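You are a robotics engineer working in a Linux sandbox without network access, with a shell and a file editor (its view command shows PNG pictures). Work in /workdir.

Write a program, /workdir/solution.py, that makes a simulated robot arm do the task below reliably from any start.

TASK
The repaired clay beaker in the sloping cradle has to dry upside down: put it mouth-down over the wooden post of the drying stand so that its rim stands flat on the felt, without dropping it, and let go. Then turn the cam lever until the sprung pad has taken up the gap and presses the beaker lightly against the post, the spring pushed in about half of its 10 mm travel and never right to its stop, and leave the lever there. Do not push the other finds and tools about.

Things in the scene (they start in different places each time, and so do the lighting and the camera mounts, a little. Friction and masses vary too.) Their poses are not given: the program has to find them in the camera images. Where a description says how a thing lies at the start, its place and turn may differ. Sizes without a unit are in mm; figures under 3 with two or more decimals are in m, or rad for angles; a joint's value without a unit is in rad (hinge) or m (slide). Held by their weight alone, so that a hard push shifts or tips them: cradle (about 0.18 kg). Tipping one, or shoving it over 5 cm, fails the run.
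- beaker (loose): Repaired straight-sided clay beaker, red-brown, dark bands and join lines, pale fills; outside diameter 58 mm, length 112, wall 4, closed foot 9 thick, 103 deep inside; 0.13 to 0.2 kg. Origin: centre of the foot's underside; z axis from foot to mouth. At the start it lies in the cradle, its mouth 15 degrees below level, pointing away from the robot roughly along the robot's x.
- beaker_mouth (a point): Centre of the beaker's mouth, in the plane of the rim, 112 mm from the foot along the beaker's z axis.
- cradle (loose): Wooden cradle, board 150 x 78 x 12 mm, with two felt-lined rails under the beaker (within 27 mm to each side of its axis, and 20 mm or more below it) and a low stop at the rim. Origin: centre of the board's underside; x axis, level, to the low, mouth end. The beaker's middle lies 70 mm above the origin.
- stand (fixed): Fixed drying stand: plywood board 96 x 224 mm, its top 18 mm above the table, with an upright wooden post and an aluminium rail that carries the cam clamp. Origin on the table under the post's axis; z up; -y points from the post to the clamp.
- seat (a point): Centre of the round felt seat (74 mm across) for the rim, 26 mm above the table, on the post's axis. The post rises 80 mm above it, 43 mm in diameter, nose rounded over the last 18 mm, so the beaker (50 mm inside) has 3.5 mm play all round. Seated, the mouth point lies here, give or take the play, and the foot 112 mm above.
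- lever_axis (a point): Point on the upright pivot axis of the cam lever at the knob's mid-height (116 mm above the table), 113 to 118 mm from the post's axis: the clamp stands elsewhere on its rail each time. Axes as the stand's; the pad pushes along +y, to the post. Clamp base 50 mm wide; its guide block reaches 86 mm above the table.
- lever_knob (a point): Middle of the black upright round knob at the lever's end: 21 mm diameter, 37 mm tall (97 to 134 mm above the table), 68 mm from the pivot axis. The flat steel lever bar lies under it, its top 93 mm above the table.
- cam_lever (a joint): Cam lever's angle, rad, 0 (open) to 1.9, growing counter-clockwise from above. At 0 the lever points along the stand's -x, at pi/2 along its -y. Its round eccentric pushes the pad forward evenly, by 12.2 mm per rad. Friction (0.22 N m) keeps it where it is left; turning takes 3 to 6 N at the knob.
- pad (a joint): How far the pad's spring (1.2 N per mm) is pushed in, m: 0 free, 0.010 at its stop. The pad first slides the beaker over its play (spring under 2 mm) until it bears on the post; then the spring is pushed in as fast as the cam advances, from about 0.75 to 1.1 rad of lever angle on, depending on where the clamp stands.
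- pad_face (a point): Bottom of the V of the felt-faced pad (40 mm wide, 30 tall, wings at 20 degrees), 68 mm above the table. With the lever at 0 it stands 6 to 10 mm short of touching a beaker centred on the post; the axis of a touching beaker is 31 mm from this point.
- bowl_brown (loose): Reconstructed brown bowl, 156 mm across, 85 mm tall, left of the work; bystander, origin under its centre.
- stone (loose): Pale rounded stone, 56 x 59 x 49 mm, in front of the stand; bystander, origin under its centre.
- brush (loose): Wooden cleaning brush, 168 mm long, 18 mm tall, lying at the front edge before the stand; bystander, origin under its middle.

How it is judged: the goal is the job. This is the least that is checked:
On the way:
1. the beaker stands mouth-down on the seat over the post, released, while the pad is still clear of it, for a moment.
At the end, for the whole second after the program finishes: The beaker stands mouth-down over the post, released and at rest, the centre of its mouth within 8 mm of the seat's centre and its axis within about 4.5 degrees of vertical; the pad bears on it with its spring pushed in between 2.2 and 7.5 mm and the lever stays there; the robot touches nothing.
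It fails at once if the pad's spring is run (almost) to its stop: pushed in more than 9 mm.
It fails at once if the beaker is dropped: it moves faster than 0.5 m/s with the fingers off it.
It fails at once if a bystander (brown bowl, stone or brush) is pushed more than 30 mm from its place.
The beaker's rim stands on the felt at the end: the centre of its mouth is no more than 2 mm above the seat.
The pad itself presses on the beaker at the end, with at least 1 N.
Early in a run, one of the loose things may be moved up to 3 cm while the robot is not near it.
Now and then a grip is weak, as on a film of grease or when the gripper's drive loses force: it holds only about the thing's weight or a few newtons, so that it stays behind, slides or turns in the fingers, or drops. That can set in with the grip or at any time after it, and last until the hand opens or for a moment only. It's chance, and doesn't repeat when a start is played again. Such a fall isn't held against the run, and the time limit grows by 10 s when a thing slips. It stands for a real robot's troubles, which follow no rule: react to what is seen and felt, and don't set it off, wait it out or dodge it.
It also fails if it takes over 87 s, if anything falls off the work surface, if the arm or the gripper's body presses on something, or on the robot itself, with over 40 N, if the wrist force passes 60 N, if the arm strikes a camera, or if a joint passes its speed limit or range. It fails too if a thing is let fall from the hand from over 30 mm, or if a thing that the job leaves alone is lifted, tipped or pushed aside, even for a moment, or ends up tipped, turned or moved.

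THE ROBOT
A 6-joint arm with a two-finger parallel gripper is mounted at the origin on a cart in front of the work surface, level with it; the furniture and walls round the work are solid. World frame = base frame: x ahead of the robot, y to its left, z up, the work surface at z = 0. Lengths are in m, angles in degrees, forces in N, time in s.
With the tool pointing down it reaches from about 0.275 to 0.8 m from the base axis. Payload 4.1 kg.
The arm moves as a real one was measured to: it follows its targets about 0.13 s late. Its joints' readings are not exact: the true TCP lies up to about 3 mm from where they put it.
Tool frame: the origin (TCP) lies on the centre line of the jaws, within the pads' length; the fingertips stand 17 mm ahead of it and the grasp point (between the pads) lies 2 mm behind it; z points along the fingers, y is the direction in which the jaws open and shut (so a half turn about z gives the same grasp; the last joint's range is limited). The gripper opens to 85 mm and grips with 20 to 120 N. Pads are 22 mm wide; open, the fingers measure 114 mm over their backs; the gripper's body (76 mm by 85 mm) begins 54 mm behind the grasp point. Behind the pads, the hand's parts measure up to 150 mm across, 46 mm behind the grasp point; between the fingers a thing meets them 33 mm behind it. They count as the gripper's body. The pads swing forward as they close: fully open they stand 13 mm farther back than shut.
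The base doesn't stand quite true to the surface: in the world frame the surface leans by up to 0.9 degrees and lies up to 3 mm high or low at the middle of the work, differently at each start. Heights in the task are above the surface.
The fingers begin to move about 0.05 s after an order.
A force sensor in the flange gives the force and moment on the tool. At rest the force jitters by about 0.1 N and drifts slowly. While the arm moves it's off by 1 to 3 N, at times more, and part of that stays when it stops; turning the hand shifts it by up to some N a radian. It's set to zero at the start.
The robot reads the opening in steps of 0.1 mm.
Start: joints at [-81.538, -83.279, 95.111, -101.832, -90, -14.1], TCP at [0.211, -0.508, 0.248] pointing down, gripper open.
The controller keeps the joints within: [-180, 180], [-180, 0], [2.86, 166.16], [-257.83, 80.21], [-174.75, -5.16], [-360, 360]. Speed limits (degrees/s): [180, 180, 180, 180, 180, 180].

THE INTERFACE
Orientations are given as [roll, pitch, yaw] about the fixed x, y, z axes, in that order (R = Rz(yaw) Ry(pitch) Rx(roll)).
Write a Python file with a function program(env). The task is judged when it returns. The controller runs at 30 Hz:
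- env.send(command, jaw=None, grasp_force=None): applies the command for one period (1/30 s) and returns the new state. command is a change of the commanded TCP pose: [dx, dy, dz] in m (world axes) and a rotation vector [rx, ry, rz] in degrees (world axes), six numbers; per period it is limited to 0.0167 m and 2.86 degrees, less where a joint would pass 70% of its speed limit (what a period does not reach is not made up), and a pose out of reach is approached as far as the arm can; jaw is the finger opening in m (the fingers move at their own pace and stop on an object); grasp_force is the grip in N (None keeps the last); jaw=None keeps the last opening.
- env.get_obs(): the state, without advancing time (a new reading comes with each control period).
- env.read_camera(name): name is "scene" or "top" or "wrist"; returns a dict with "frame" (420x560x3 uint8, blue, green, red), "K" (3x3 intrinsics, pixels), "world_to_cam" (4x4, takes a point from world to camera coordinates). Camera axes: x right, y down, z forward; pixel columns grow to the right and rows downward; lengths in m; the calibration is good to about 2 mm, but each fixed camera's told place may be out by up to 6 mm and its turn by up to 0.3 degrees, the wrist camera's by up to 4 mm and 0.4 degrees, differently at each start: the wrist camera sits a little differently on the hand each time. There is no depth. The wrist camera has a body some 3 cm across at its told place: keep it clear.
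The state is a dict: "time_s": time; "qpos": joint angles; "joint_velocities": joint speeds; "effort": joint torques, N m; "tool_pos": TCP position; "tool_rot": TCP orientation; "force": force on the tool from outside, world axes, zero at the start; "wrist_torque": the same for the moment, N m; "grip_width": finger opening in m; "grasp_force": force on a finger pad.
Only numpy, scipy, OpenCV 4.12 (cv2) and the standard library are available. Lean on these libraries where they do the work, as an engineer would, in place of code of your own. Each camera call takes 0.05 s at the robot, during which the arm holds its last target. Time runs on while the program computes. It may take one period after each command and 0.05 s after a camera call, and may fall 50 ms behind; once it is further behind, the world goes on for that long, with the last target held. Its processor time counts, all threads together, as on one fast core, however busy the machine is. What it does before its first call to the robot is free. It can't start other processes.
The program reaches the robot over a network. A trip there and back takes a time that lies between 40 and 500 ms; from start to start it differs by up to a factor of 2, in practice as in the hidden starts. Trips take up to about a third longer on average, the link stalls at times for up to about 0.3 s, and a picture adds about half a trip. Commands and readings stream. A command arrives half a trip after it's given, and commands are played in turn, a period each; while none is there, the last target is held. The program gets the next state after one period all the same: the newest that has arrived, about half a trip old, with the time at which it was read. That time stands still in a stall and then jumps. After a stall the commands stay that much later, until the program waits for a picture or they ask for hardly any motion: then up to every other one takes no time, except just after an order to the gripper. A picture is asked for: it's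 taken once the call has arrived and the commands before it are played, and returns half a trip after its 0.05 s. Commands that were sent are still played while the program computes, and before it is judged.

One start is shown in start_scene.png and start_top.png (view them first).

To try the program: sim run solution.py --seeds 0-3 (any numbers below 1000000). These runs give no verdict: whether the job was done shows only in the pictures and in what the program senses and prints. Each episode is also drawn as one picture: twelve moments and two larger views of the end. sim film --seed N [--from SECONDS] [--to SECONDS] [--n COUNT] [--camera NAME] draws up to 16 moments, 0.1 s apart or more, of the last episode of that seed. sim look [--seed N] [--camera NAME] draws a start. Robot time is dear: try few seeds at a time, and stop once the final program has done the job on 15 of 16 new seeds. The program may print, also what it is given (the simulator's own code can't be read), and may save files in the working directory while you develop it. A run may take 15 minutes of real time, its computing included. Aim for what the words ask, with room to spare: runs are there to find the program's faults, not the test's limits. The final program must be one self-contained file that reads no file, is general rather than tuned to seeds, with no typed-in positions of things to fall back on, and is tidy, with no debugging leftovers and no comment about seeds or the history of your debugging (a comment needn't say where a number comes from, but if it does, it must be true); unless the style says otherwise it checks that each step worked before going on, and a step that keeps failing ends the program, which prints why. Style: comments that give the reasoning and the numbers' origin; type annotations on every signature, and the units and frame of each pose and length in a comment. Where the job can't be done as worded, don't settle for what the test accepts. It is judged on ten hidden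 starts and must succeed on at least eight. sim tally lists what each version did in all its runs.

View /workdir/start_scene.png

View /workdir/start_top.png

```bash
cd /workdir; ls -la; sim --help; sim run --help; sim look --help; sim film --help; nproc; python3 -c "import numpy,scipy,cv2,sys;print(sys.version,numpy.__version__,scipy.__version__)"
```

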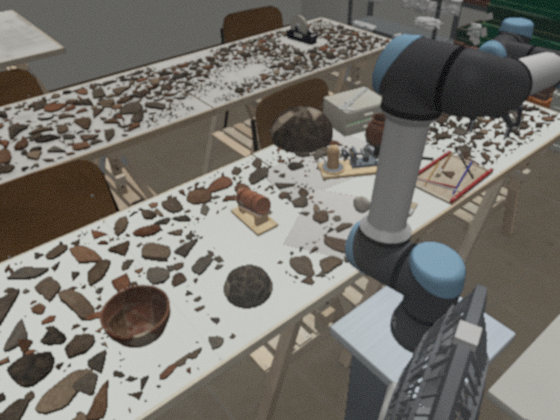

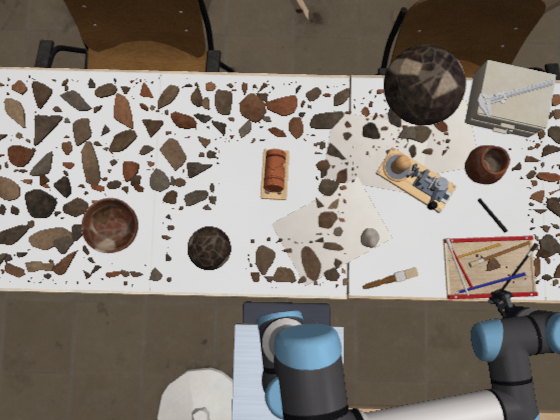

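```text
total 760
drwxr-xr-x  3 agent agent   4096 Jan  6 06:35 .
drwxr-xr-x 23 root  root    4096 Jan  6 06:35 ..
drwxr-xr-x  2 agent agent   4096 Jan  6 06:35 pics
-rw-r--r--  1 agent agent 432312 Jan  1  1970 start_scene.png
-rw-r--r--  1 agent agent 327823 Jan  1  1970 start_top.png
usage: sim [-h] {run,look,film,tally} ...

positional arguments:
  {run,look,film,tally}

options:
  -h, --help            show this help message and exit
usage: sim run [-h] [--seeds SEEDS] [--film] program

positional arguments:
  program

options:
  -h, --help     show this help message and exit
  --seeds SEEDS
  --film
usage: sim look [-h] [--seed SEED] [--camera CAMERA]

options:
  -h, --help       show this help message and exit
  --seed SEED
  --camera CAMERA
usage: sim film [-h] [--seed SEED] [--from START] [--to STOP] [--n N]
                [--camera CAMERA]

options:
  -h, --help       show this help message and exit
  --seed SEED
  --from START
  --to STOP
  --n N
  --camera CAMERA
4
3.13.15 (main, Aug  5 2026, 12:25:43) [GCC 15.3.0] 2.3.5 1.16.1
```

```bash
cd /workdir; for s in 1 2 3; do sim look --seed $s --camera top; done; sim look --seed 1 --camera wrist; sim look --seed 1; ls pics; sim tally
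```

```text
picture: /workdir/pics/look_1.png
picture: /workdir/pics/look_2.png
picture: /workdir/pics/look_3.png
picture: /workdir/pics/look_4.png
picture: /workdir/pics/look_5.png
look_1.png
look_2.png
look_3.png
look_4.png
look_5.png
no runs yet
```

```bash
cd /workdir; python3 -c "
import cv2,numpy as np
im=[cv2.imread(f'pics/look_{i}.png') for i in range(1,6)]
print([i.shape for i in im])
cv2.imwrite('m.png',np.vstack([np.hstack(im[:2]),np.hstack(im[2:4])]))
a=cv2.imread('start_top.png')[110:300,230:500]
cv2.imwrite('z.png',cv2.resize(a,None,fx=5,fy=5,interpolation=cv2.INTER_CUBIC))"
```

View /workdir/m.png

View /workdir/z.png

```text
[(420, 560, 3), (420, 560, 3), (420, 560, 3), (420, 560, 3), (420, 560, 3)]
```

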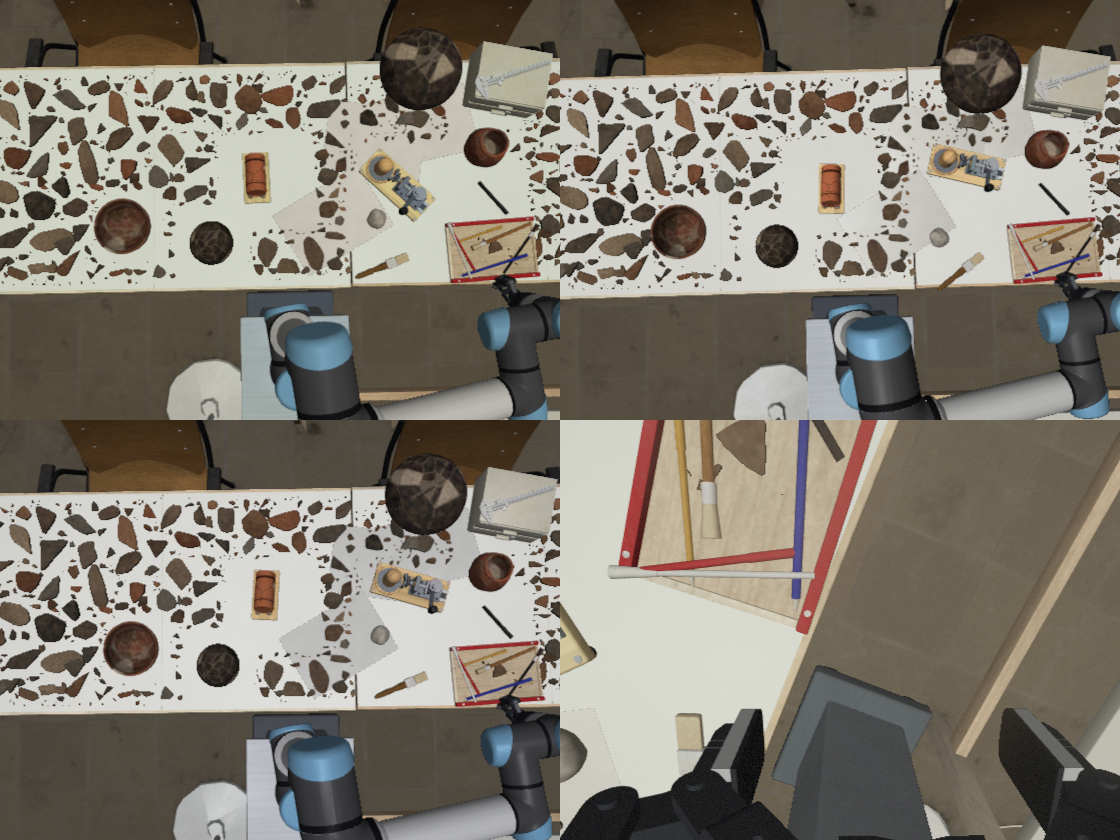

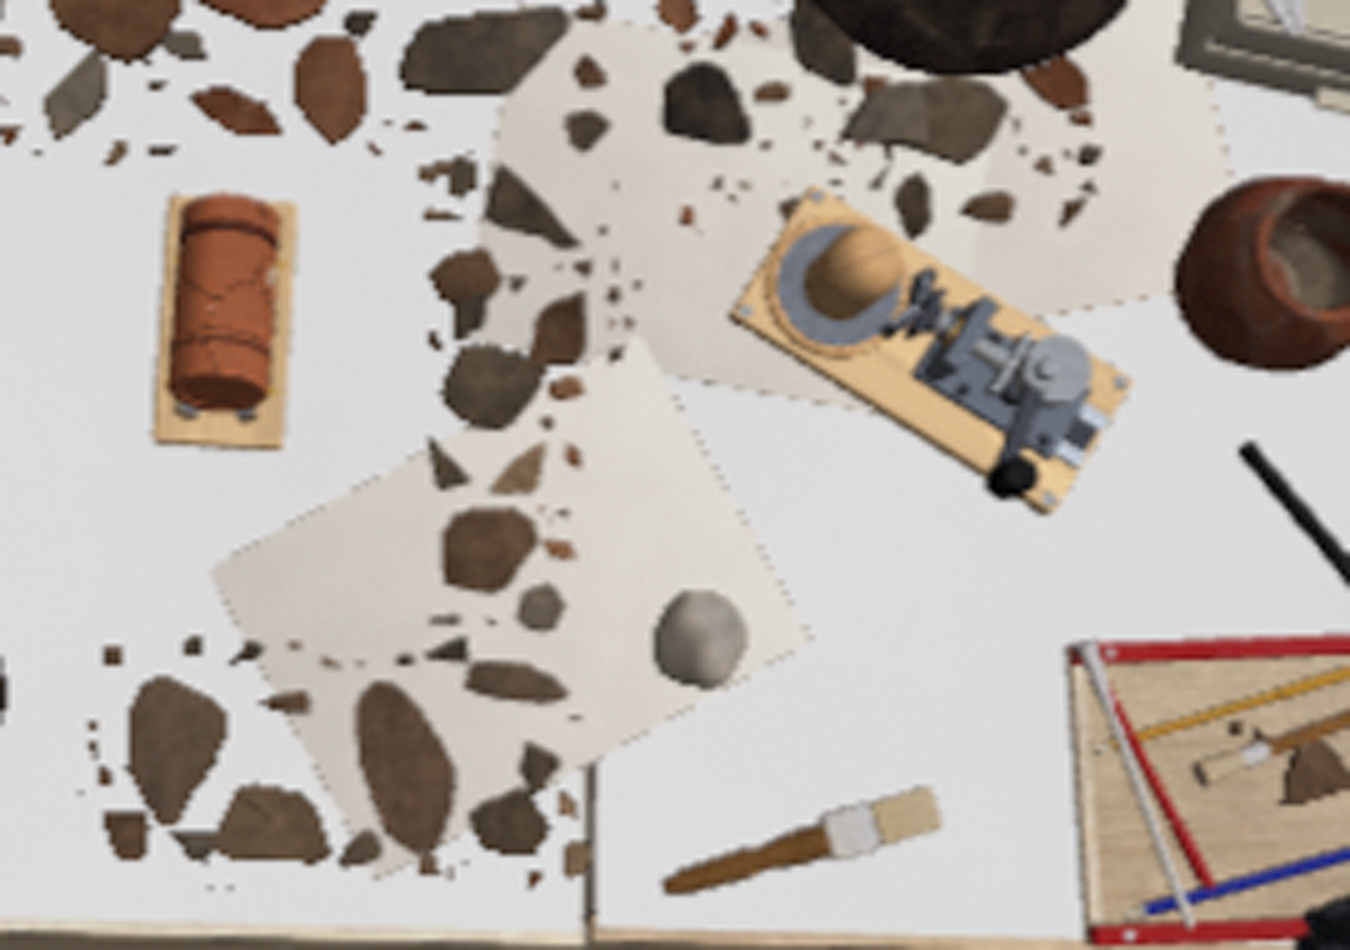

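```bash
cd /workdir; mkdir -p d; cat > probe.py <<'E'
import numpy as np, cv2, pickle, time
from scipy.spatial.transform import Rotation as Ro
def program(env):
    np.set_printoptions(precision=4,suppress=True,linewidth=150)
    s=env.get_obs(); print(s)
    log=[];shots=[]
    P=np.array(s['tool_pos'],float); R=Ro.from_euler('xyz',s['tool_rot'],degrees=True)
    def shot(n):
        c=env.read_camera(n); s=env.get_obs(); shots.append((n,c,s))
        T=np.eye(4);T[:3,:3]=Ro.from_euler('xyz',s['tool_rot'],degrees=True).as_matrix();T[:3,3]=s['tool_pos']
        C=np.linalg.inv(c['world_to_cam'])
        print(n,s['time_s'],c.keys(),c['K'].ravel());print(np.linalg.inv(T)@C if n=='wrist' else C)
    def move(p,r,T,wait=20):
        nonlocal P,R
        n=int(T*30);dp=np.array(p)-P;dr=(r*R.inv()).as_rotvec(degrees=True);u0=0
        for i in range(1,n+1):
            t=i/n;u=t*t*(3-2*t)
            log.append(env.send(np.r_[dp,dr]*(u-u0)));u0=u
        for i in range(wait): log.append(env.send(np.zeros(6)))
        P=np.array(p);R=r
        print('err',log[-1]['tool_pos']-P,log[-1]['qpos'],log[-1]['force'])
    for n in('top','scene','wrist'):shot(n)
    dn=lambda y,t=0:Ro.from_euler('y',t,degrees=True)*Ro.from_euler('xyz',[180,0,y],degrees=True)
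    y0=s['tool_rot'][2]
    move([.42,-.3,.28],dn(0),2.5);shot('wrist')
    move([.45,-.3,.22],dn(90),2.5);shot('wrist')
    move([.45,0.05,.22],dn(0),2.5);shot('wrist');shot('top')
    pickle.dump((shots,log),open('d/probe.pkl','wb'))
E
sim run probe.py --seeds 1
```

```text
seed 1: ran (11.62 s)
  peaks (forces smoothed over 0.04 s; joint_speed as a share of its limit): {'wrist_N': 1.03, 'joint_speed': 0.42}
  printed:
    {'time_s': 0.0, 'qpos': array([ -81.5379,  -83.2794,   95.1108, -101.8322,  -90.0002,  -14.1003]), 'joint_velocities': array([-0.0311,  0.0341, -0.1095, -0.0488,  0.2055,  0.141 ]), 'effort': array([  0.3448, -27.9707, -22.6855,  -2.5194,   0.0255,   0.0034]), 'tool_pos': array([ 0.211 , -0.5079,  0.2483]), 'tool_rot': array([179.9996,  -0.0008, -67.4376]), 'force': array([0., 0., 0.]), 'wrist_torque': array([0.0074, 0.0049, 0.0028]), 'grasp_force': 0.0, 'grip_width': 0.085396}
    top 0.1 dict_keys(['frame', 'K', 'world_to_cam']) [511.1743   0.     282.0645   0.     511.1743 213.7254   0.       0.       1.    ]
    [[-0.0192 -0.9984  0.0523  0.3677]
     [-0.9998  0.0189 -0.0066  0.0479]
     [ 0.0056 -0.0524 -0.9986  1.514 ]
     [ 0.      0.      0.      1.    ]]
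    scene 0.2083 dict_keys(['frame', 'K', 'world_to_cam']) [475.9193   0.     285.6647   0.     475.9193 209.7076   0.       0.       1.    ]
    [[-0.6048 -0.4996  0.6201 -0.3376]
     [-0.7964  0.3762 -0.4736  0.6847]
     [ 0.0034 -0.7803 -0.6254  0.9158]
     [ 0.      0.      0.      1.    ]]
    wrist 0.3167 dict_keys(['frame', 'K', 'world_to_cam']) [402.605    0.     280.0423   0.     402.605  212.5599   0.       0.       1.    ]
    [[-0.0006 -0.9559 -0.2936  0.0754]
     [ 1.     -0.0006 -0.0002 -0.0164]
     [-0.     -0.2936  0.9559 -0.1258]
     [ 0.      0.      0.      1.    ]]
    err [ 0.  0. -0.] [-50.5844 -88.6732  96.2205 -97.5468 -90.0002 -50.5851] [1.434  4.6877 0.2354]
    wrist 3.6167 dict_keys(['frame', 'K', 'world_to_cam']) [402.605    0.     280.0423   0.     402.605  212.5599   0.       0.       1.    ]
    [[-0.0006 -0.9559 -0.2936  0.0754]
     [ 1.     -0.0006 -0.0002 -0.0164]
     [ 0.     -0.2936  0.9559 -0.1258]
     [ 0.      0.      0.      1.    ]]
    err [ 0.  0. -0.] [ -48.0343  -83.5943   99.7325 -106.137   -90.0002 -138.0352] [-3.9744  7.4229  0.1578]
    wrist 6.9083 dict_keys(['frame', 'K', 'world_to_cam']) [402.605    0.     280.0423   0.     402.605  212.5599   0.       0.       1.    ]
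    [[-0.0006 -0.9559 -0.2936  0.0754]
     [ 1.     -0.0006 -0.0002 -0.0164]
     [-0.     -0.2936  0.9559 -0.1258]
     [ 0.      0.      0.      1.    ]]
    err [ 0.  0. -0.] [ -10.8743  -95.9365  112.1304 -106.1934  -89.9995  -10.8743] [1.4709 4.6149 0.2823]
    wrist 10.2 dict_keys(['frame', 'K', 'world_to_cam']) [402.605    0.     280.0423   0.     402.605  212.5599   0.       0.       1.    ]
    [[-0.0006 -0.9559 -0.2936  0.0754]
     [ 1.     -0.0006 -0.0002 -0.0164]
     [ 0.     -0.2936  0.9559 -0.1258]
     [ 0.      0.      0.      1.    ]]
    top 10.3 dict_keys(['frame', 'K', 'world_to_cam']) [511.1743   0.     282.0645   0.     511.1743 213.7254   0.       0.       1.    ]
    [[-0.0192 -0.9984  0.0523  0.3677]
     [-0.9998  0.0189 -0.0066  0.0479]
     [ 0.0056 -0.0524 -0.9986  1.514 ]
     [ 0.      0.      0.      1.    ]]
seed 1 drawn, picture: /workdir/pics/film_1_1.png
1 run
```

```bash
cd /workdir; python3 -c "
import cv2,numpy as np,pickle
sh,log=pickle.load(open('d/probe.pkl','rb'))
im=[s[1]['frame'] for s in sh[3:7]]
cv2.imwrite('m.png',cv2.resize(np.vstack([np.hstack(im[:2]),np.hstack(im[2:4])]),None,fx=1.5,fy=1.5,interpolation=cv2.INTER_CUBIC))
np.set_printoptions(precision=4,suppress=True,linewidth=150)
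for s in log[::6]: print(round(s['time_s'],2),s['tool_pos'],s['force'],s['wrist_torque'])
"
```

View /workdir/m.png

View /workdir/pics/film_1_1.png

```text
0.36 [ 0.211  -0.5079  0.2483] [0.4094 0.0503 0.0816] [-0.0029 -0.0004 -0.0048]
0.56 [ 0.2119 -0.507   0.2484] [0.1753 0.2045 0.6908] [-0.0294  0.0245 -0.0039]
0.76 [ 0.2185 -0.5005  0.2494] [-0.5136  0.7879 -1.9349] [-0.0122  0.032   0.0005]
0.96 [ 0.2312 -0.4879  0.2513] [ 1.0322  0.0144 -1.245 ] [-0.0109  0.0207 -0.0066]
1.15 [ 0.248  -0.4712  0.2539] [-1.0211 -0.135  -2.1855] [-0.0089  0.0135  0.0128]
1.36 [ 0.2702 -0.4492  0.2573] [1.1459 1.2384 0.645 ] [-0.0105  0.0041  0.0046]
1.56 [ 0.2937 -0.4259  0.2608] [1.7528 2.9767 0.4367] [ 0.162  -0.1632  0.0433]
1.76 [ 0.3139 -0.4057  0.2639] [-0.3141  1.3217 -0.1294] [-0.0066  0.0126  0.0377]
1.95 [ 0.3375 -0.3823  0.2675] [ 3.0072  3.476  -0.9743] [ 0.0183 -0.0171  0.0426]
2.16 [ 0.3621 -0.3578  0.2712] [ 2.2891  3.9401 -1.3035] [ 0.0333 -0.0113  0.0486]
2.36 [ 0.3833 -0.3367  0.2744] [1.4774 3.583  0.7115] [ 0.045  -0.0181  0.05  ]
2.56 [ 0.4007 -0.3193  0.2771] [ 1.7649  5.2265 -1.1489] [ 0.0388 -0.035   0.0782]
2.76 [ 0.4131 -0.3069  0.279 ] [1.0516 3.7397 1.429 ] [ 0.0471 -0.0315  0.0698]
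2.96 [ 0.4192 -0.3008  0.2799] [0.3392 4.0988 0.3364] [ 0.0475 -0.0447  0.0628]
3.16 [ 0.42 -0.3   0.28] [ 1.4718  4.2925 -0.0492] [ 0.0271 -0.0125  0.0697]
3.35 [ 0.42 -0.3   0.28] [1.2853 3.9589 0.4481] [ 0.0304 -0.0157  0.0822]
3.68 [ 0.42 -0.3   0.28] [1.5678 4.4608 0.2503] [ 0.0356 -0.0104  0.0853]
3.88 [ 0.4202 -0.3     0.2796] [1.2954 4.3489 0.2361] [ 0.0229 -0.0185  0.0811]
4.08 [ 0.4213 -0.3     0.2774] [ 1.3345  5.0566 -0.3379] [0.0168 0.0065 0.1009]
4.28 [ 0.4232 -0.3     0.2737] [1.9571 5.3755 0.3478] [ 0.0288 -0.0128  0.0907]
4.48 [ 0.4259 -0.3     0.2682] [1.1768 5.8357 0.7854] [ 0.0239 -0.0101  0.0892]
4.68 [ 0.429 -0.3    0.262] [ 0.9401  5.4193 -0.393 ] [0.0362 0.0102 0.1017]
4.88 [ 0.4322 -0.3     0.2556] [0.8408 6.548  1.0472] [ 0.0254 -0.0128  0.1078]
5.08 [ 0.4359 -0.3     0.2482] [-1.4073  8.1686  0.5377] [ 0.0451 -0.0072  0.1152]
5.28 [ 0.4394 -0.3     0.2411] [-1.7973  6.5493 -0.6213] [0.0406 0.0032 0.1055]
5.48 [ 0.4427 -0.3     0.2345] [-1.9498  8.0145  0.284 ] [ 0.0442 -0.0078  0.109 ]
5.68 [ 0.4456 -0.3     0.2288] [-2.2917  7.8158 -0.1659] [0.0495 0.0068 0.1018]
5.88 [ 0.4478 -0.3     0.2243] [-3.1679  7.5124  0.2253] [0.044  0.0113 0.1003]
6.08 [ 0.4494 -0.3     0.2212] [-2.1323  6.9129  1.042 ] [0.0576 0.0025 0.0864]
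6.28 [ 0.4499 -0.3     0.2201] [-4.0711  7.6472 -0.2343] [0.0372 0.0179 0.1075]
6.48 [ 0.45 -0.3   0.22] [-3.9095  7.654   0.1309] [0.0394 0.027  0.1052]
6.68 [ 0.45 -0.3   0.22] [-4.0955  7.5496 -0.0953] [0.0442 0.0173 0.1055]
7.01 [ 0.45 -0.3   0.22] [-3.9675  7.1691  0.2591] [0.0416 0.024  0.1077]
7.21 [ 0.45   -0.2961  0.22  ] [-3.933   6.1423 -0.1555] [-0.003   0.0164  0.0898]
7.41 [ 0.45   -0.2815  0.22  ] [-3.6293  5.604   0.7002] [-0.0024  0.0093  0.097 ]
7.61 [ 0.4501 -0.2573  0.22  ] [-2.9423  6.8216 -1.3125] [0.0092 0.0152 0.0966]
7.8 [ 0.4501 -0.2268  0.22  ] [-3.3455  6.0931  2.3399] [0.0187 0.0139 0.0893]
8.01 [ 0.4502 -0.1881  0.22  ] [-2.4766  7.9808  1.0831] [ 0.0132 -0.0023  0.0972]
8.21 [ 0.4502 -0.1474  0.22  ] [-0.4259  8.542  -2.0666] [0.0263 0.0034 0.1007]
8.41 [ 0.4502 -0.107   0.22  ] [1.6192 5.8902 0.8679] [ 0.0211 -0.0062  0.102 ]
8.61 [ 0.4502 -0.0665  0.22  ] [ 0.4394  7.7873 -1.4719] [0.042  0.0006 0.1062]
8.81 [ 0.4502 -0.0287  0.22  ] [ 2.0975  4.6379 -0.0292] [ 0.048  -0.0108  0.084 ]
9.01 [0.4501 0.0039 0.22  ] [ 1.0925  4.5662 -1.8921] [ 0.0508 -0.0104  0.0767]
9.21 [0.4501 0.0291 0.22  ] [1.6495 4.7988 1.3812] [ 0.0658 -0.0006  0.0744]
9.4 [0.45   0.0445 0.22  ] [ 1.0247  5.0259 -1.1365] [ 0.0727 -0.0011  0.0818]
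9.61 [0.45   0.0497 0.22  ] [1.4521 4.732  0.4845] [ 0.0355 -0.0167  0.0853]
9.81 [0.45 0.05 0.22] [1.6137 4.3149 0.6458] [ 0.0188 -0.0207  0.0831]
10.01 [0.45 0.05 0.22] [1.4873 4.3719 0.4294] [ 0.0206 -0.0218  0.0696]
```

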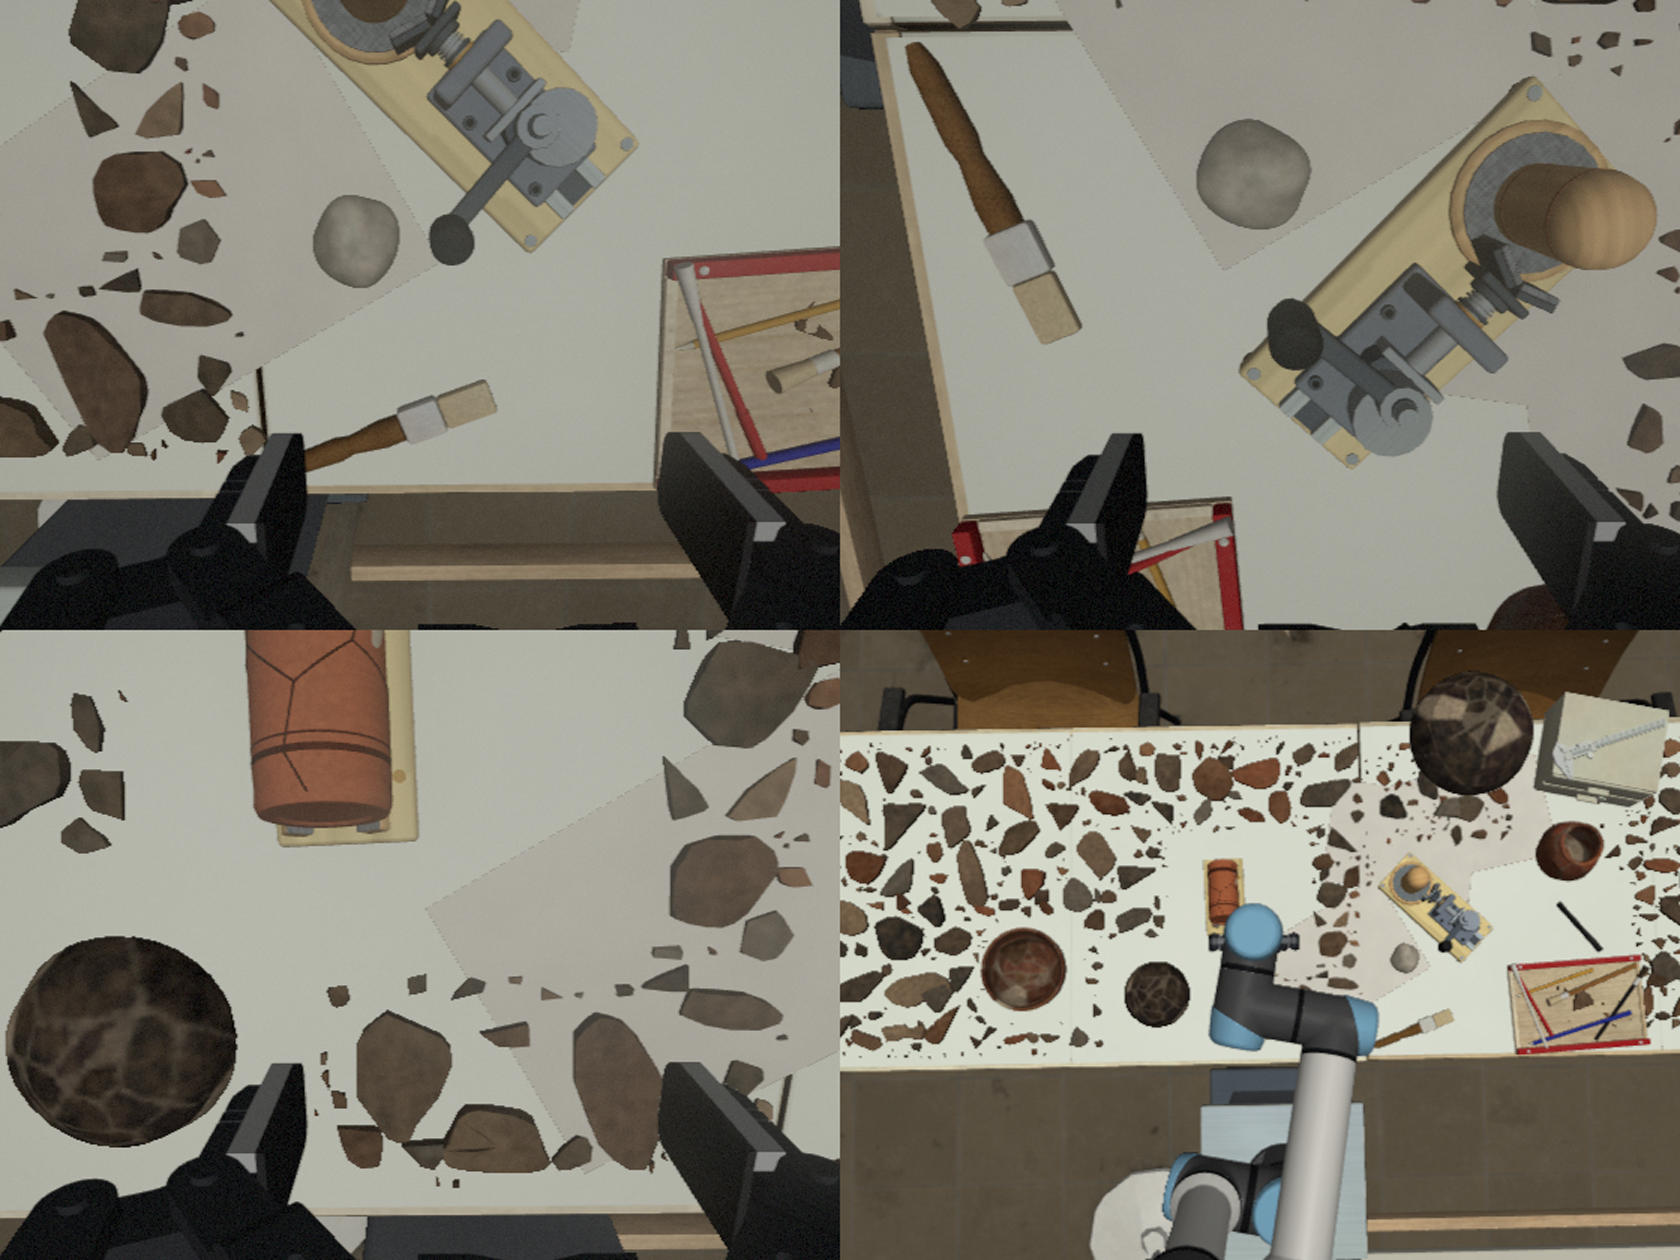

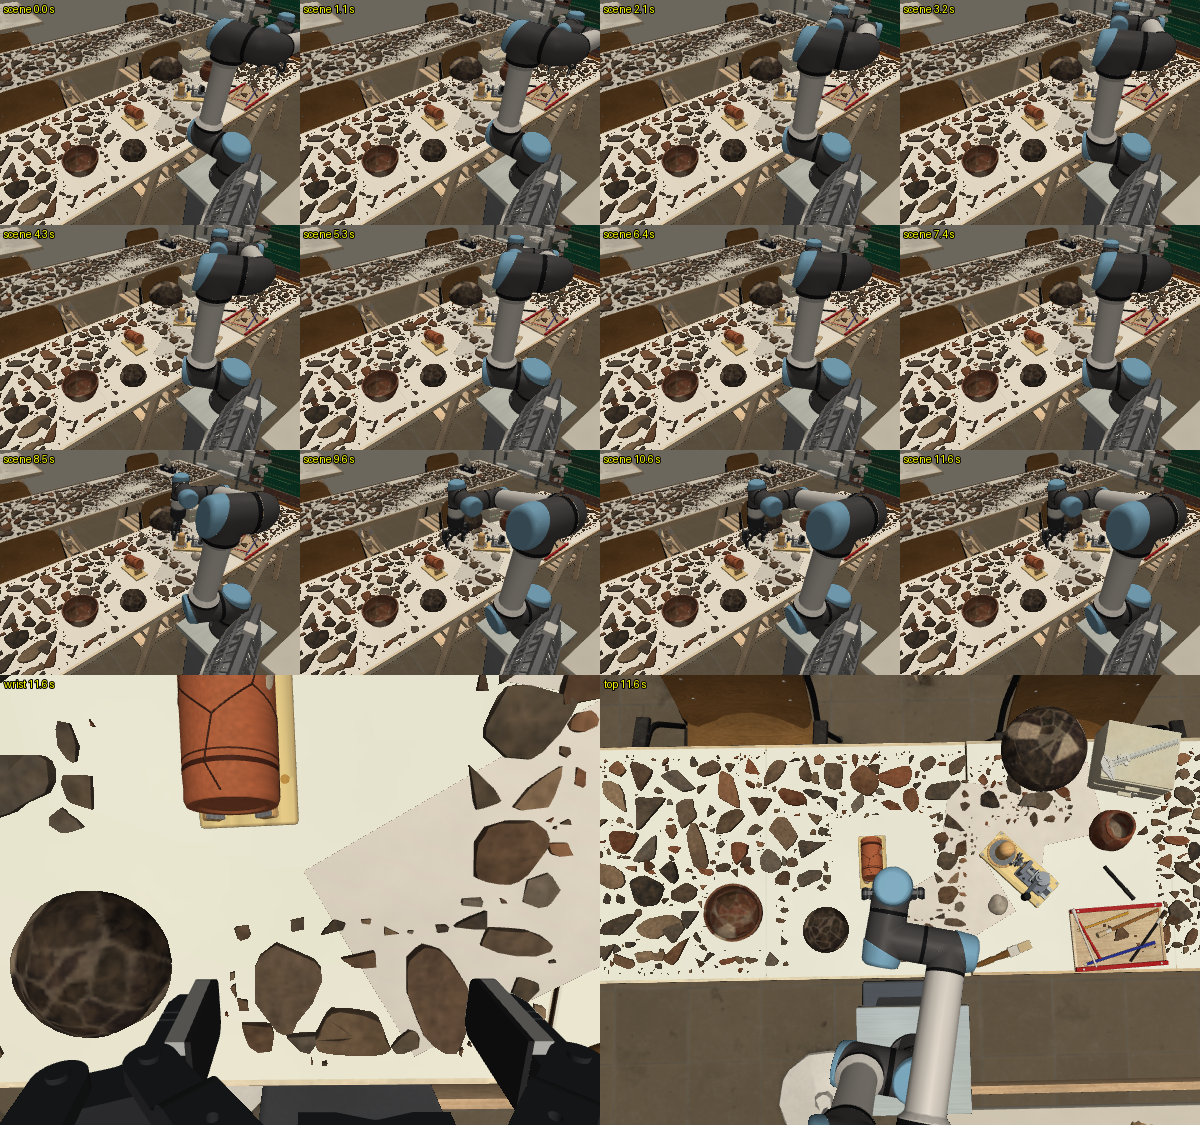

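```bash
cd /workdir; for s in $(seq 10 33); do sim look --seed $s --camera top >/dev/null; done; python3 -c "
import cv2,numpy as np,pickle
im=[cv2.imread(f'pics/look_{i}.png')[60:300,200:520] for i in range(6,30)]
cv2.imwrite('m.png',np.vstack([np.hstack(im[i:i+6]) for i in range(0,24,6)]))
from scipy.spatial.transform import Rotation as Ro
sh,log=pickle.load(open('d/probe.pkl','rb'))
d=[.1625,0,0,.1333,.0997,.0996];a=[0,-.425,-.3922,0,0,0];al=np.radians([90,0,0,90,-90,0])
np.set_printoptions(precision=4,suppress=True)
for s in log[::70]:
  T=np.diag([-1.,-1,1,1])
  for q,di,ai,l in zip(np.radians(s['qpos']),d,a,al):
    c,n=np.cos(q),np.sin(q);T=T@np.array([[c,-n*np.cos(l),n*np.sin(l),ai*c],[n,c*np.cos(l),-c*np.sin(l),ai*n],[0,np.sin(l),np.cos(l),di],[0,0,0,1]])
  U=np.eye(4);U[:3,:3]=Ro.from_euler('xyz',s['tool_rot'],degrees=True).as_matrix();U[:3,3]=s['tool_pos']
  print(np.linalg.inv(T)@U)
"
```

View /workdir/m.png

```text
[[ 0.      1.      0.     -0.0007]
 [-1.      0.     -0.     -0.0003]
 [-0.     -0.      1.      0.1563]
 [ 0.      0.      0.      1.    ]]
[[ 0.      1.     -0.     -0.0004]
 [-1.      0.     -0.     -0.0006]
 [-0.      0.      1.      0.1563]
 [ 0.      0.      0.      1.    ]]
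[[ 0.      1.     -0.      0.0002]
 [-1.      0.      0.     -0.0007]
 [ 0.      0.      1.      0.1563]
 [ 0.      0.      0.      1.    ]]
[[ 0.      1.     -0.      0.0005]
 [-1.      0.      0.     -0.0005]
 [ 0.      0.      1.      0.1562]
 [ 0.      0.      0.      1.    ]]
[[ 0.      1.     -0.     -0.0007]
 [-1.      0.     -0.     -0.0002]
 [-0.      0.      1.      0.1562]
 [ 0.      0.      0.      1.    ]]
```

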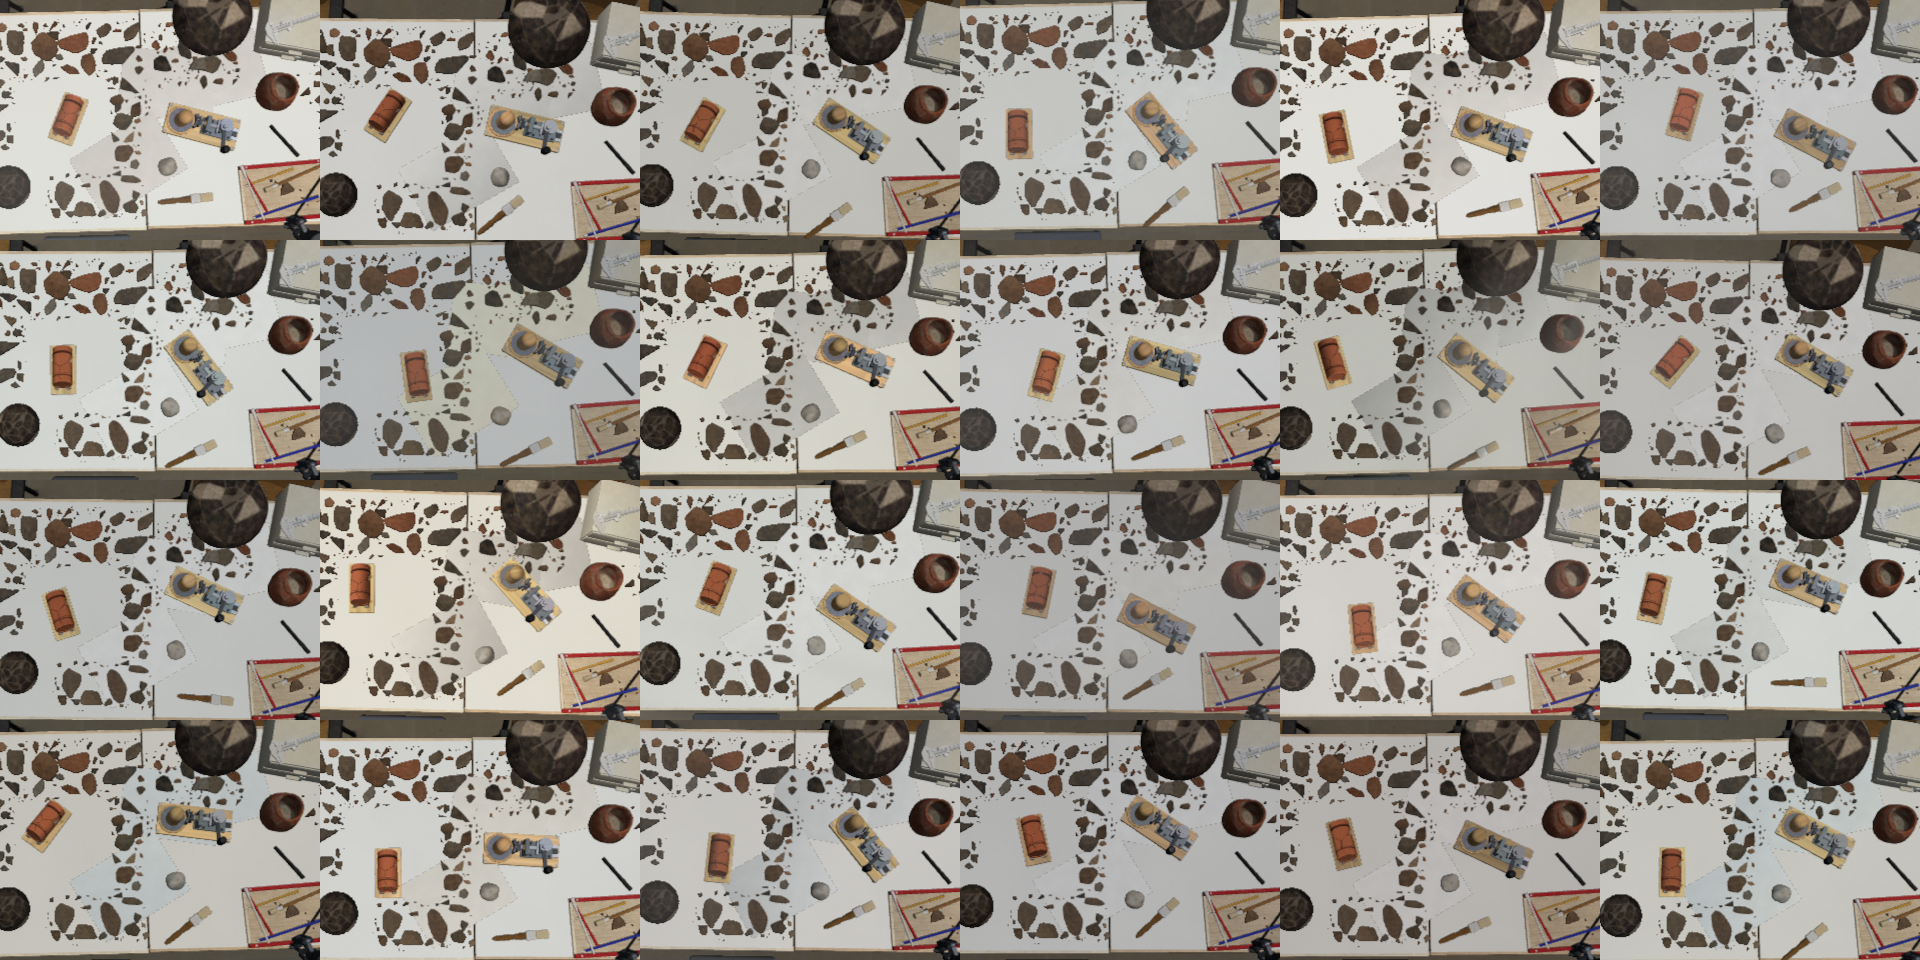

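```bash
cd /workdir; cat > coarse.py <<'E'
import numpy as np, cv2
MAP_STEP=0.004; MAP_X=(0.20,0.85); MAP_Y=(-0.65,0.45)
def balance(frame):
    f=frame.astype(np.float32)
    px=f[::4,::4].reshape(-1,3); l=px.sum(1)
    lo,hi=np.percentile(l,[80,97])
    white=np.median(px[(l>=lo)&(l<=hi)],axis=0)
    return f/white
def plan(img,K,W,z):
    A=np.array([[0,MAP_STEP,MAP_X[0]],[MAP_STEP,0,MAP_Y[0]],[0,0,z],[0,0,1]])
    H=K@W[:3]@A
    size=(int((MAP_Y[1]-MAP_Y[0])/MAP_STEP),int((MAP_X[1]-MAP_X[0])/MAP_STEP))
    return cv2.warpPerspective(img,H,size,flags=cv2.INTER_LINEAR|cv2.WARP_INVERSE_MAP)
def match(m,draw,half,yaws):
    n=int(half/MAP_STEP); g=np.arange(-n,n+1)*MAP_STEP
    Y,X=np.meshgrid(g,g); best=(-1,None,0)
    for yaw in yaws:
        c,s=np.cos(yaw),np.sin(yaw)
        t=draw(c*X+s*Y,-s*X+c*Y).astype(np.float32)
        r=cv2.matchTemplate(m,t,cv2.TM_CCOEFF_NORMED)
        _,v,_,(j,i)=cv2.minMaxLoc(r)
        if v>best[0]: best=(v,np.array([MAP_X[0]+(i+n)*MAP_STEP,MAP_Y[0]+(j+n)*MAP_STEP]),yaw)
    return best
def maps(frame):
    f=balance(frame); b,g,r=cv2.split(f)
    clay=np.clip(((r-g)/(r+.15)-.17)/.12,0,1)*np.clip((r-.35)/.15,0,1)
    wood=np.clip(((g-b)/(g+.15)-.08)/.1,0,1)*np.clip((g-.45)/.15,0,1)*(1-clay)
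    return clay,wood
def stand_t(x,y):
    board=(abs(x)<.048)&(y<.048)&(y>-.176)
    return board&~((abs(x)<.025)&(y<-.03))&~((np.hypot(x,y)<.037)&(np.hypot(x,y)>.022))
def coarse(frame,K,W):
    clay,wood=maps(frame)
    s=match(plan(wood,K,W,.018),lambda x,y:stand_t(x,y-.064),.125,np.radians(np.arange(0,360,5)))
    s=(s[0],s[1]+.064*np.array([-np.sin(s[2]),np.cos(s[2])]),s[2])
    b=match(plan(clay,K,W,.07),lambda x,y:(abs(x)<.058)&(abs(y)<.029),.08,np.radians(np.arange(-90,90,5)))
    return s,b,clay,wood
if __name__=='__main__':
    import pickle,time
    c=pickle.load(open('d/probe.pkl','rb'))[0][0][1];K,W=c['K'],c['world_to_cam'];out=[]
    for i in range(6,30):
        f=cv2.imread(f'pics/look_{i}.png');t=time.time()
        s,b,clay,wood=coarse(f,K,W);print(i,'%.2f'%s[0],s[1].round(3),round(np.degrees(s[2])),'%.2f'%b[0],b[1].round(3),round(np.degrees(b[2])),'%.2f'%(time.time()-t))
        o=(np.dstack([0*clay,wood,clay])*255).astype(np.uint8)
        for p,z in((s[1],.018),(b[1],.07)):
            u=K@W[:3]@np.r_[p,z,1];cv2.circle(o,(int(u[0]/u[2]),int(u[1]/u[2])),3,(255,255,255),-1)
        out.append(o[60:300,200:520])
    cv2.imwrite('m.png',np.vstack([np.hstack(out[i:i+6]) for i in range(0,24,6)]))
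E
python3 coarse.py
```

View /workdir/m.png

```text
6 0.70 [ 0.541 -0.256] 345 1.00 [ 0.408 -0.318] -75 0.15
7 0.72 [ 0.533 -0.26 ] 345 1.00 [ 0.38  -0.258] -90 0.13
8 0.66 [ 0.545 -0.294] 325 1.00 [ 0.344 -0.182] -80 0.13
9 0.67 [ 0.561 -0.273] 310 0.90 [ 0.496 -0.37 ] -15 0.13
10 0.70 [ 0.522 -0.286] 340 1.00 [ 0.388 -0.35 ] -90 0.13
11 0.68 [ 0.516 -0.299] 330 1.00 [ 0.472 -0.354] -85 0.13
12 0.65 [ 0.572 -0.269] 305 1.00 [ 0.364 -0.346] -90 0.13
13 0.65 [ 0.588 -0.323] 330 1.00 [ 0.492 -0.426] -75 0.13
14 1.00 [ 0.651 -0.048] 15 1.00 [ 0.396 -0.354] -90 0.13
15 1.00 [0.399 0.272] 15 1.00 [ 0.34  -0.046] -90 0.13
16 0.67 [ 0.561 -0.249] 320 1.00 [0.516 0.29 ] -90 0.13
17 0.65 [ 0.56  -0.299] 330 1.00 [ 0.588 -0.11 ] -75 0.13
18 0.68 [ 0.583 -0.268] 335 1.00 [0.336 0.106] -90 0.13
19 1.00 [0.368 0.162] 0 1.00 [ 0.452 -0.226] -90 0.13
20 0.70 [ 0.525 -0.306] 325 1.00 [ 0.4   -0.354] -90 0.13
21 0.66 [ 0.504 -0.247] 330 1.00 [ 0.468 -0.466] -85 0.13
22 0.65 [ 0.557 -0.281] 320 1.00 [ 0.384 -0.318] -90 0.13
23 0.63 [ 0.611 -0.28 ] 335 1.00 [ 0.416 -0.282] -90 0.13
24 1.00 [0.356 0.274] 0 1.00 [ 0.352 -0.03 ] -90 0.13
25 0.76 [ 0.518 -0.25 ] 355 1.00 [ 0.368 -0.346] -85 0.14
26 1.00 [0.392 0.306] 0 1.00 [ 0.468 -0.366] -90 0.13
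27 0.62 [ 0.617 -0.262] 325 1.00 [ 0.488 -0.398] -90 0.13
28 0.65 [ 0.539 -0.296] 335 0.92 [0.54 0.09] 10 0.13
29 1.00 [0.442 0.306] 5 1.00 [ 0.316 -0.19 ] -90 0.13
```

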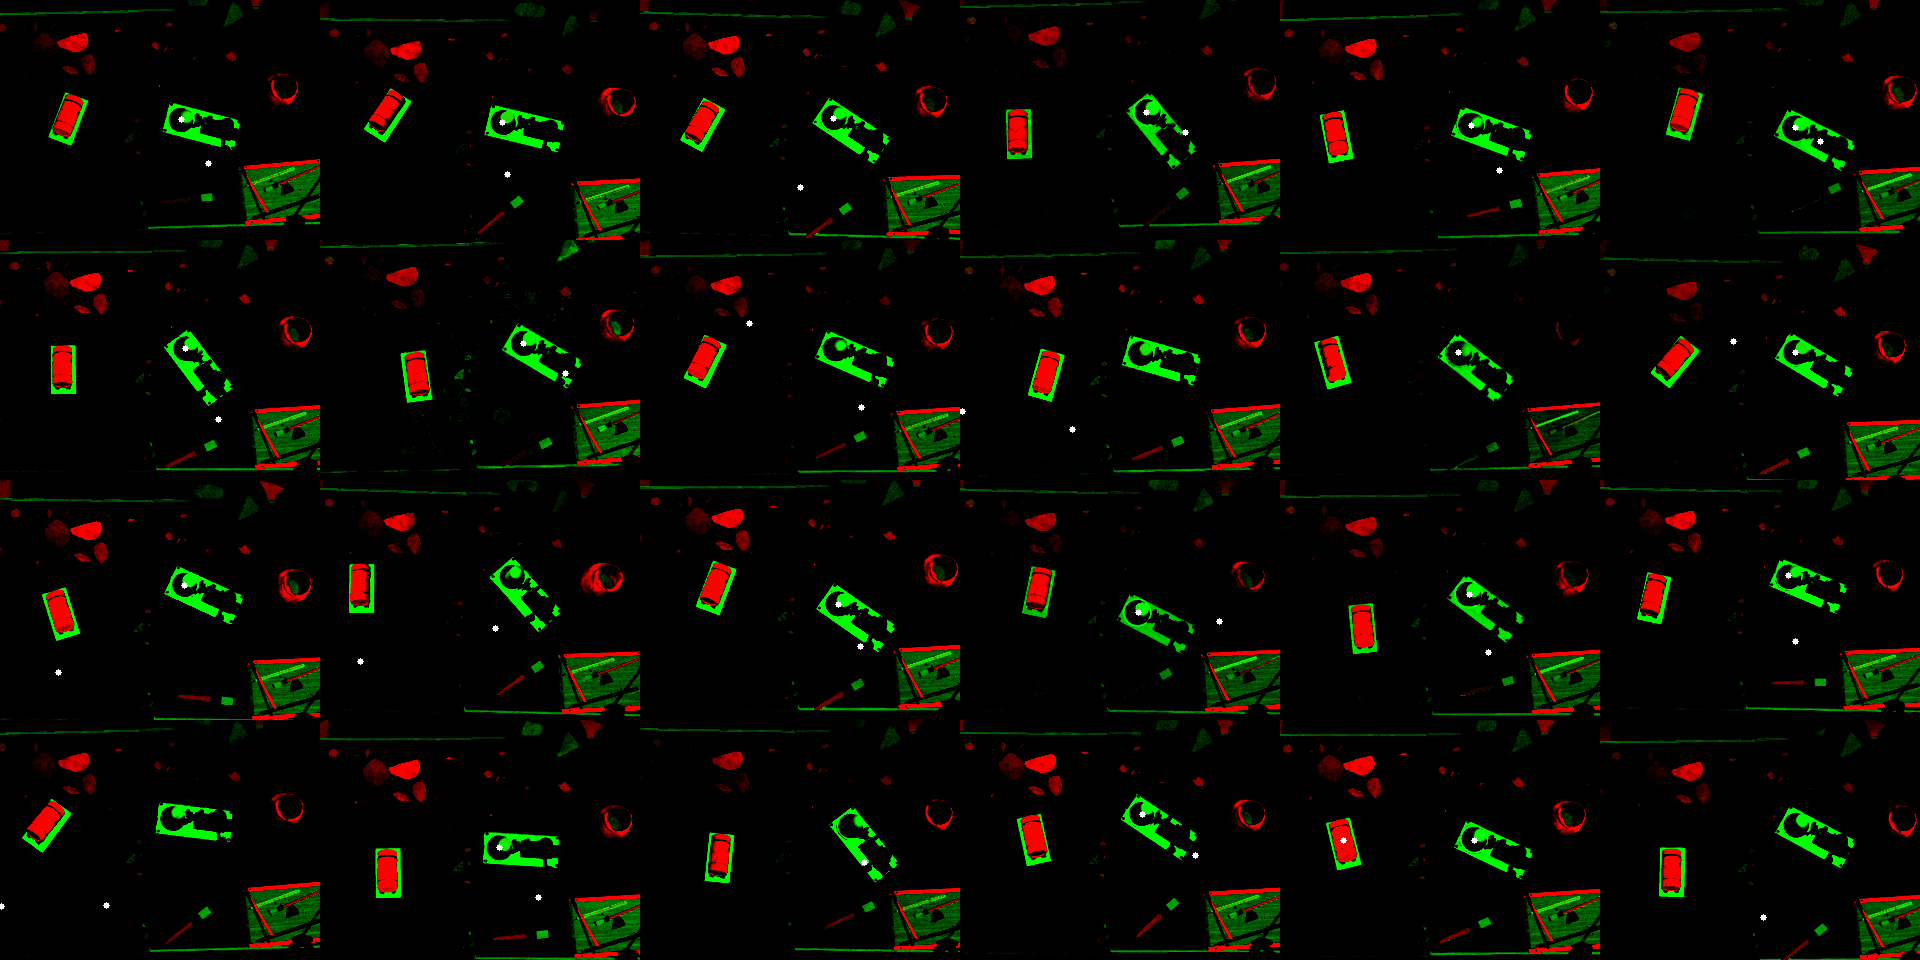

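```bash
cd /workdir; python3 - <<'E'
s=open('coarse.py').read()
s=s.replace("""t=draw(c*X+s*Y,-s*X+c*Y).astype(np.float32)
        r=cv2.matchTemplate(m,t,cv2.TM_CCOEFF_NORMED)""","""ins,al=draw(c*X+s*Y,-s*X+c*Y); out=al&~ins
        t=(ins/ins.sum()-out/out.sum()).astype(np.float32)
        r=cv2.matchTemplate(m,t,cv2.TM_CCORR)""")
s=s.replace("(np.hypot(x,y)>.022))","(np.hypot(x,y)>.022)),(abs(x)<.06)&(y<.06)&(y>-.188)").replace(",.125,",",.14,")
s=s.replace("lambda x,y:(abs(x)<.058)&(abs(y)<.029),.08","lambda x,y:((abs(x)<.058)&(abs(y)<.029),(abs(x)<.07)&(abs(y)<.041)),.084")
open('coarse.py','w').write(s)
E
python3 coarse.py
cat > probe2.py <<'E'
import pickle
from scipy.spatial.transform import Rotation as Ro
E
sed '/^if __name__/,$d' coarse.py >> probe2.py
cat >> probe2.py <<'E'
def program(env):
    np.set_printoptions(precision=4,suppress=True,linewidth=150)
    s=env.get_obs(); log=[];shots=[]
    P=np.array(s['tool_pos'],float); R=Ro.from_euler('xyz',s['tool_rot'],degrees=True)
    def shot(n):
        c=env.read_camera(n); s=env.get_obs(); shots.append((n,c,s));return c
    def move(p,r,T,wait=12,jaw=None):
        nonlocal P,R
        n=int(T*30);dp=np.array(p)-P;dr=(r*R.inv()).as_rotvec(degrees=True);u0=0
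        for i in range(1,n+1):
            t=i/n;u=t*t*(3-2*t)
            log.append(env.send(np.r_[dp,dr]*(u-u0),jaw=jaw));u0=u
        for i in range(wait): log.append(env.send(np.zeros(6)))
        P=np.array(p);R=r
    c=shot('top'); st,bk,_,_=coarse(c['frame'],c['K'],c['world_to_cam']); print(st,bk)
    def view(target,yaw,dist,tilt=-17,T=2,jaw=None):
        r=Ro.from_euler('z',yaw)*Ro.from_euler('y',tilt,degrees=True)*Ro.from_euler('x',180,degrees=True)
        p=target-r.apply(np.array([.0754,-.0164,-.1258])+dist*np.array([-.2936,0,.9559]))
        move(p,r,T,jaw=jaw);shot('wrist')
    S=Ro.from_euler('z',st[2]); o=np.r_[st[1],0]
    view(o+S.apply([-.01,-.065,.06]),st[2],.27,-10,3)
    view(o+S.apply([-.01,-.065,.06]),st[2]+1.57,.30,-10)
    view(o+S.apply([-.01,-.065,.06]),st[2]+3.14,.27,-10)
    view(o+S.apply([-.01,-.09,.08]),st[2]+3.14,.22,15)
    view(o+S.apply([-.01,-.09,.08]),st[2]+1.57,.22,20)
    view(o+S.apply([0,-.09,.08]),st[2],.21,-17)
    view(o+S.apply([0,-.09,.08]),st[2],.22,10)
    view(np.r_[bk[1],.07],bk[2],.25,-30,3)
    view(np.r_[bk[1],.07],bk[2]+1.0,.25,-10,2,jaw=.058)
    move(P,R,.5,jaw=0.,wait=30);shot('wrist');shot('scene')
    pickle.dump((shots,log),open('d/p2_%d.pkl'%int(st[1][0]*1000),'wb'))
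E
sim run probe2.py --seeds 21; ls d
```

```text
6 0.53 [ 0.541 -0.256] 345 0.74 [0.556 0.078] -25 0.19
7 0.54 [ 0.533 -0.26 ] 345 0.60 [0.572 0.078] -40 0.16
8 0.49 [ 0.545 -0.294] 325 0.74 [0.536 0.094] -30 0.12
9 0.44 [ 0.561 -0.273] 310 0.69 [0.512 0.106] -5 0.13
10 0.52 [ 0.522 -0.286] 340 0.76 [0.504 0.114] 10 0.12
11 0.48 [ 0.516 -0.299] 330 0.77 [0.572 0.03 ] -20 0.13
12 0.48 [ 0.572 -0.269] 305 0.76 [0.524 0.094] -5 0.15
13 0.47 [ 0.588 -0.323] 330 0.76 [ 0.504 -0.002] 10 0.17
14 0.48 [ 0.571 -0.3  ] 335 0.78 [0.548 0.09 ] -25 0.19
15 0.51 [ 0.557 -0.256] 345 0.80 [0.504 0.026] -20 0.13
16 0.44 [ 0.561 -0.249] 320 0.68 [0.544 0.122] 15 0.12
17 0.47 [ 0.56  -0.299] 330 0.73 [0.548 0.054] -40 0.13
18 0.51 [ 0.583 -0.268] 335 0.80 [0.508 0.102] 15 0.13
19 0.47 [ 0.605 -0.289] 310 0.67 [0.588 0.158] -5 0.13
20 0.53 [ 0.525 -0.306] 325 0.77 [0.588 0.054] -25 0.13
21 0.39 [ 0.504 -0.247] 330 0.70 [0.576 0.046] -15 0.12
22 0.43 [ 0.557 -0.281] 320 0.80 [0.468 0.038] 5 0.11
23 0.44 [ 0.611 -0.28 ] 335 0.72 [0.56  0.118] -15 0.11
24 0.49 [ 0.602 -0.23 ] 355 0.76 [0.6   0.138] -40 0.12
25 0.61 [ 0.518 -0.25 ] 355 0.80 [0.452 0.082] -5 0.12
26 0.41 [ 0.577 -0.341] 310 0.63 [0.5   0.046] -5 0.11
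27 0.44 [ 0.617 -0.262] 325 0.75 [0.564 0.062] 10 0.11
28 0.46 [ 0.539 -0.296] 335 0.82 [0.54 0.09] 10 0.11
29 0.49 [ 0.584 -0.299] 330 0.70 [0.456 0.07 ] -5 0.12
seed 21: ran (28.24 s, 0.08 s of it while the program computed)
  peaks (forces smoothed over 0.04 s; joint_speed as a share of its limit): {'wrist_N': 1.62, 'joint_speed': 0.41}
  printed:
    (0.5048136711120605, array([ 0.628 , -0.3066]), np.float64(5.759586531581287)) (0.7773066759109497, array([0.6  , 0.054]), np.float64(-0.6981317007977318))
seed 21 drawn, picture: /workdir/pics/film_2_21.png
1 run
p2_628.pkl
probe.pkl
```

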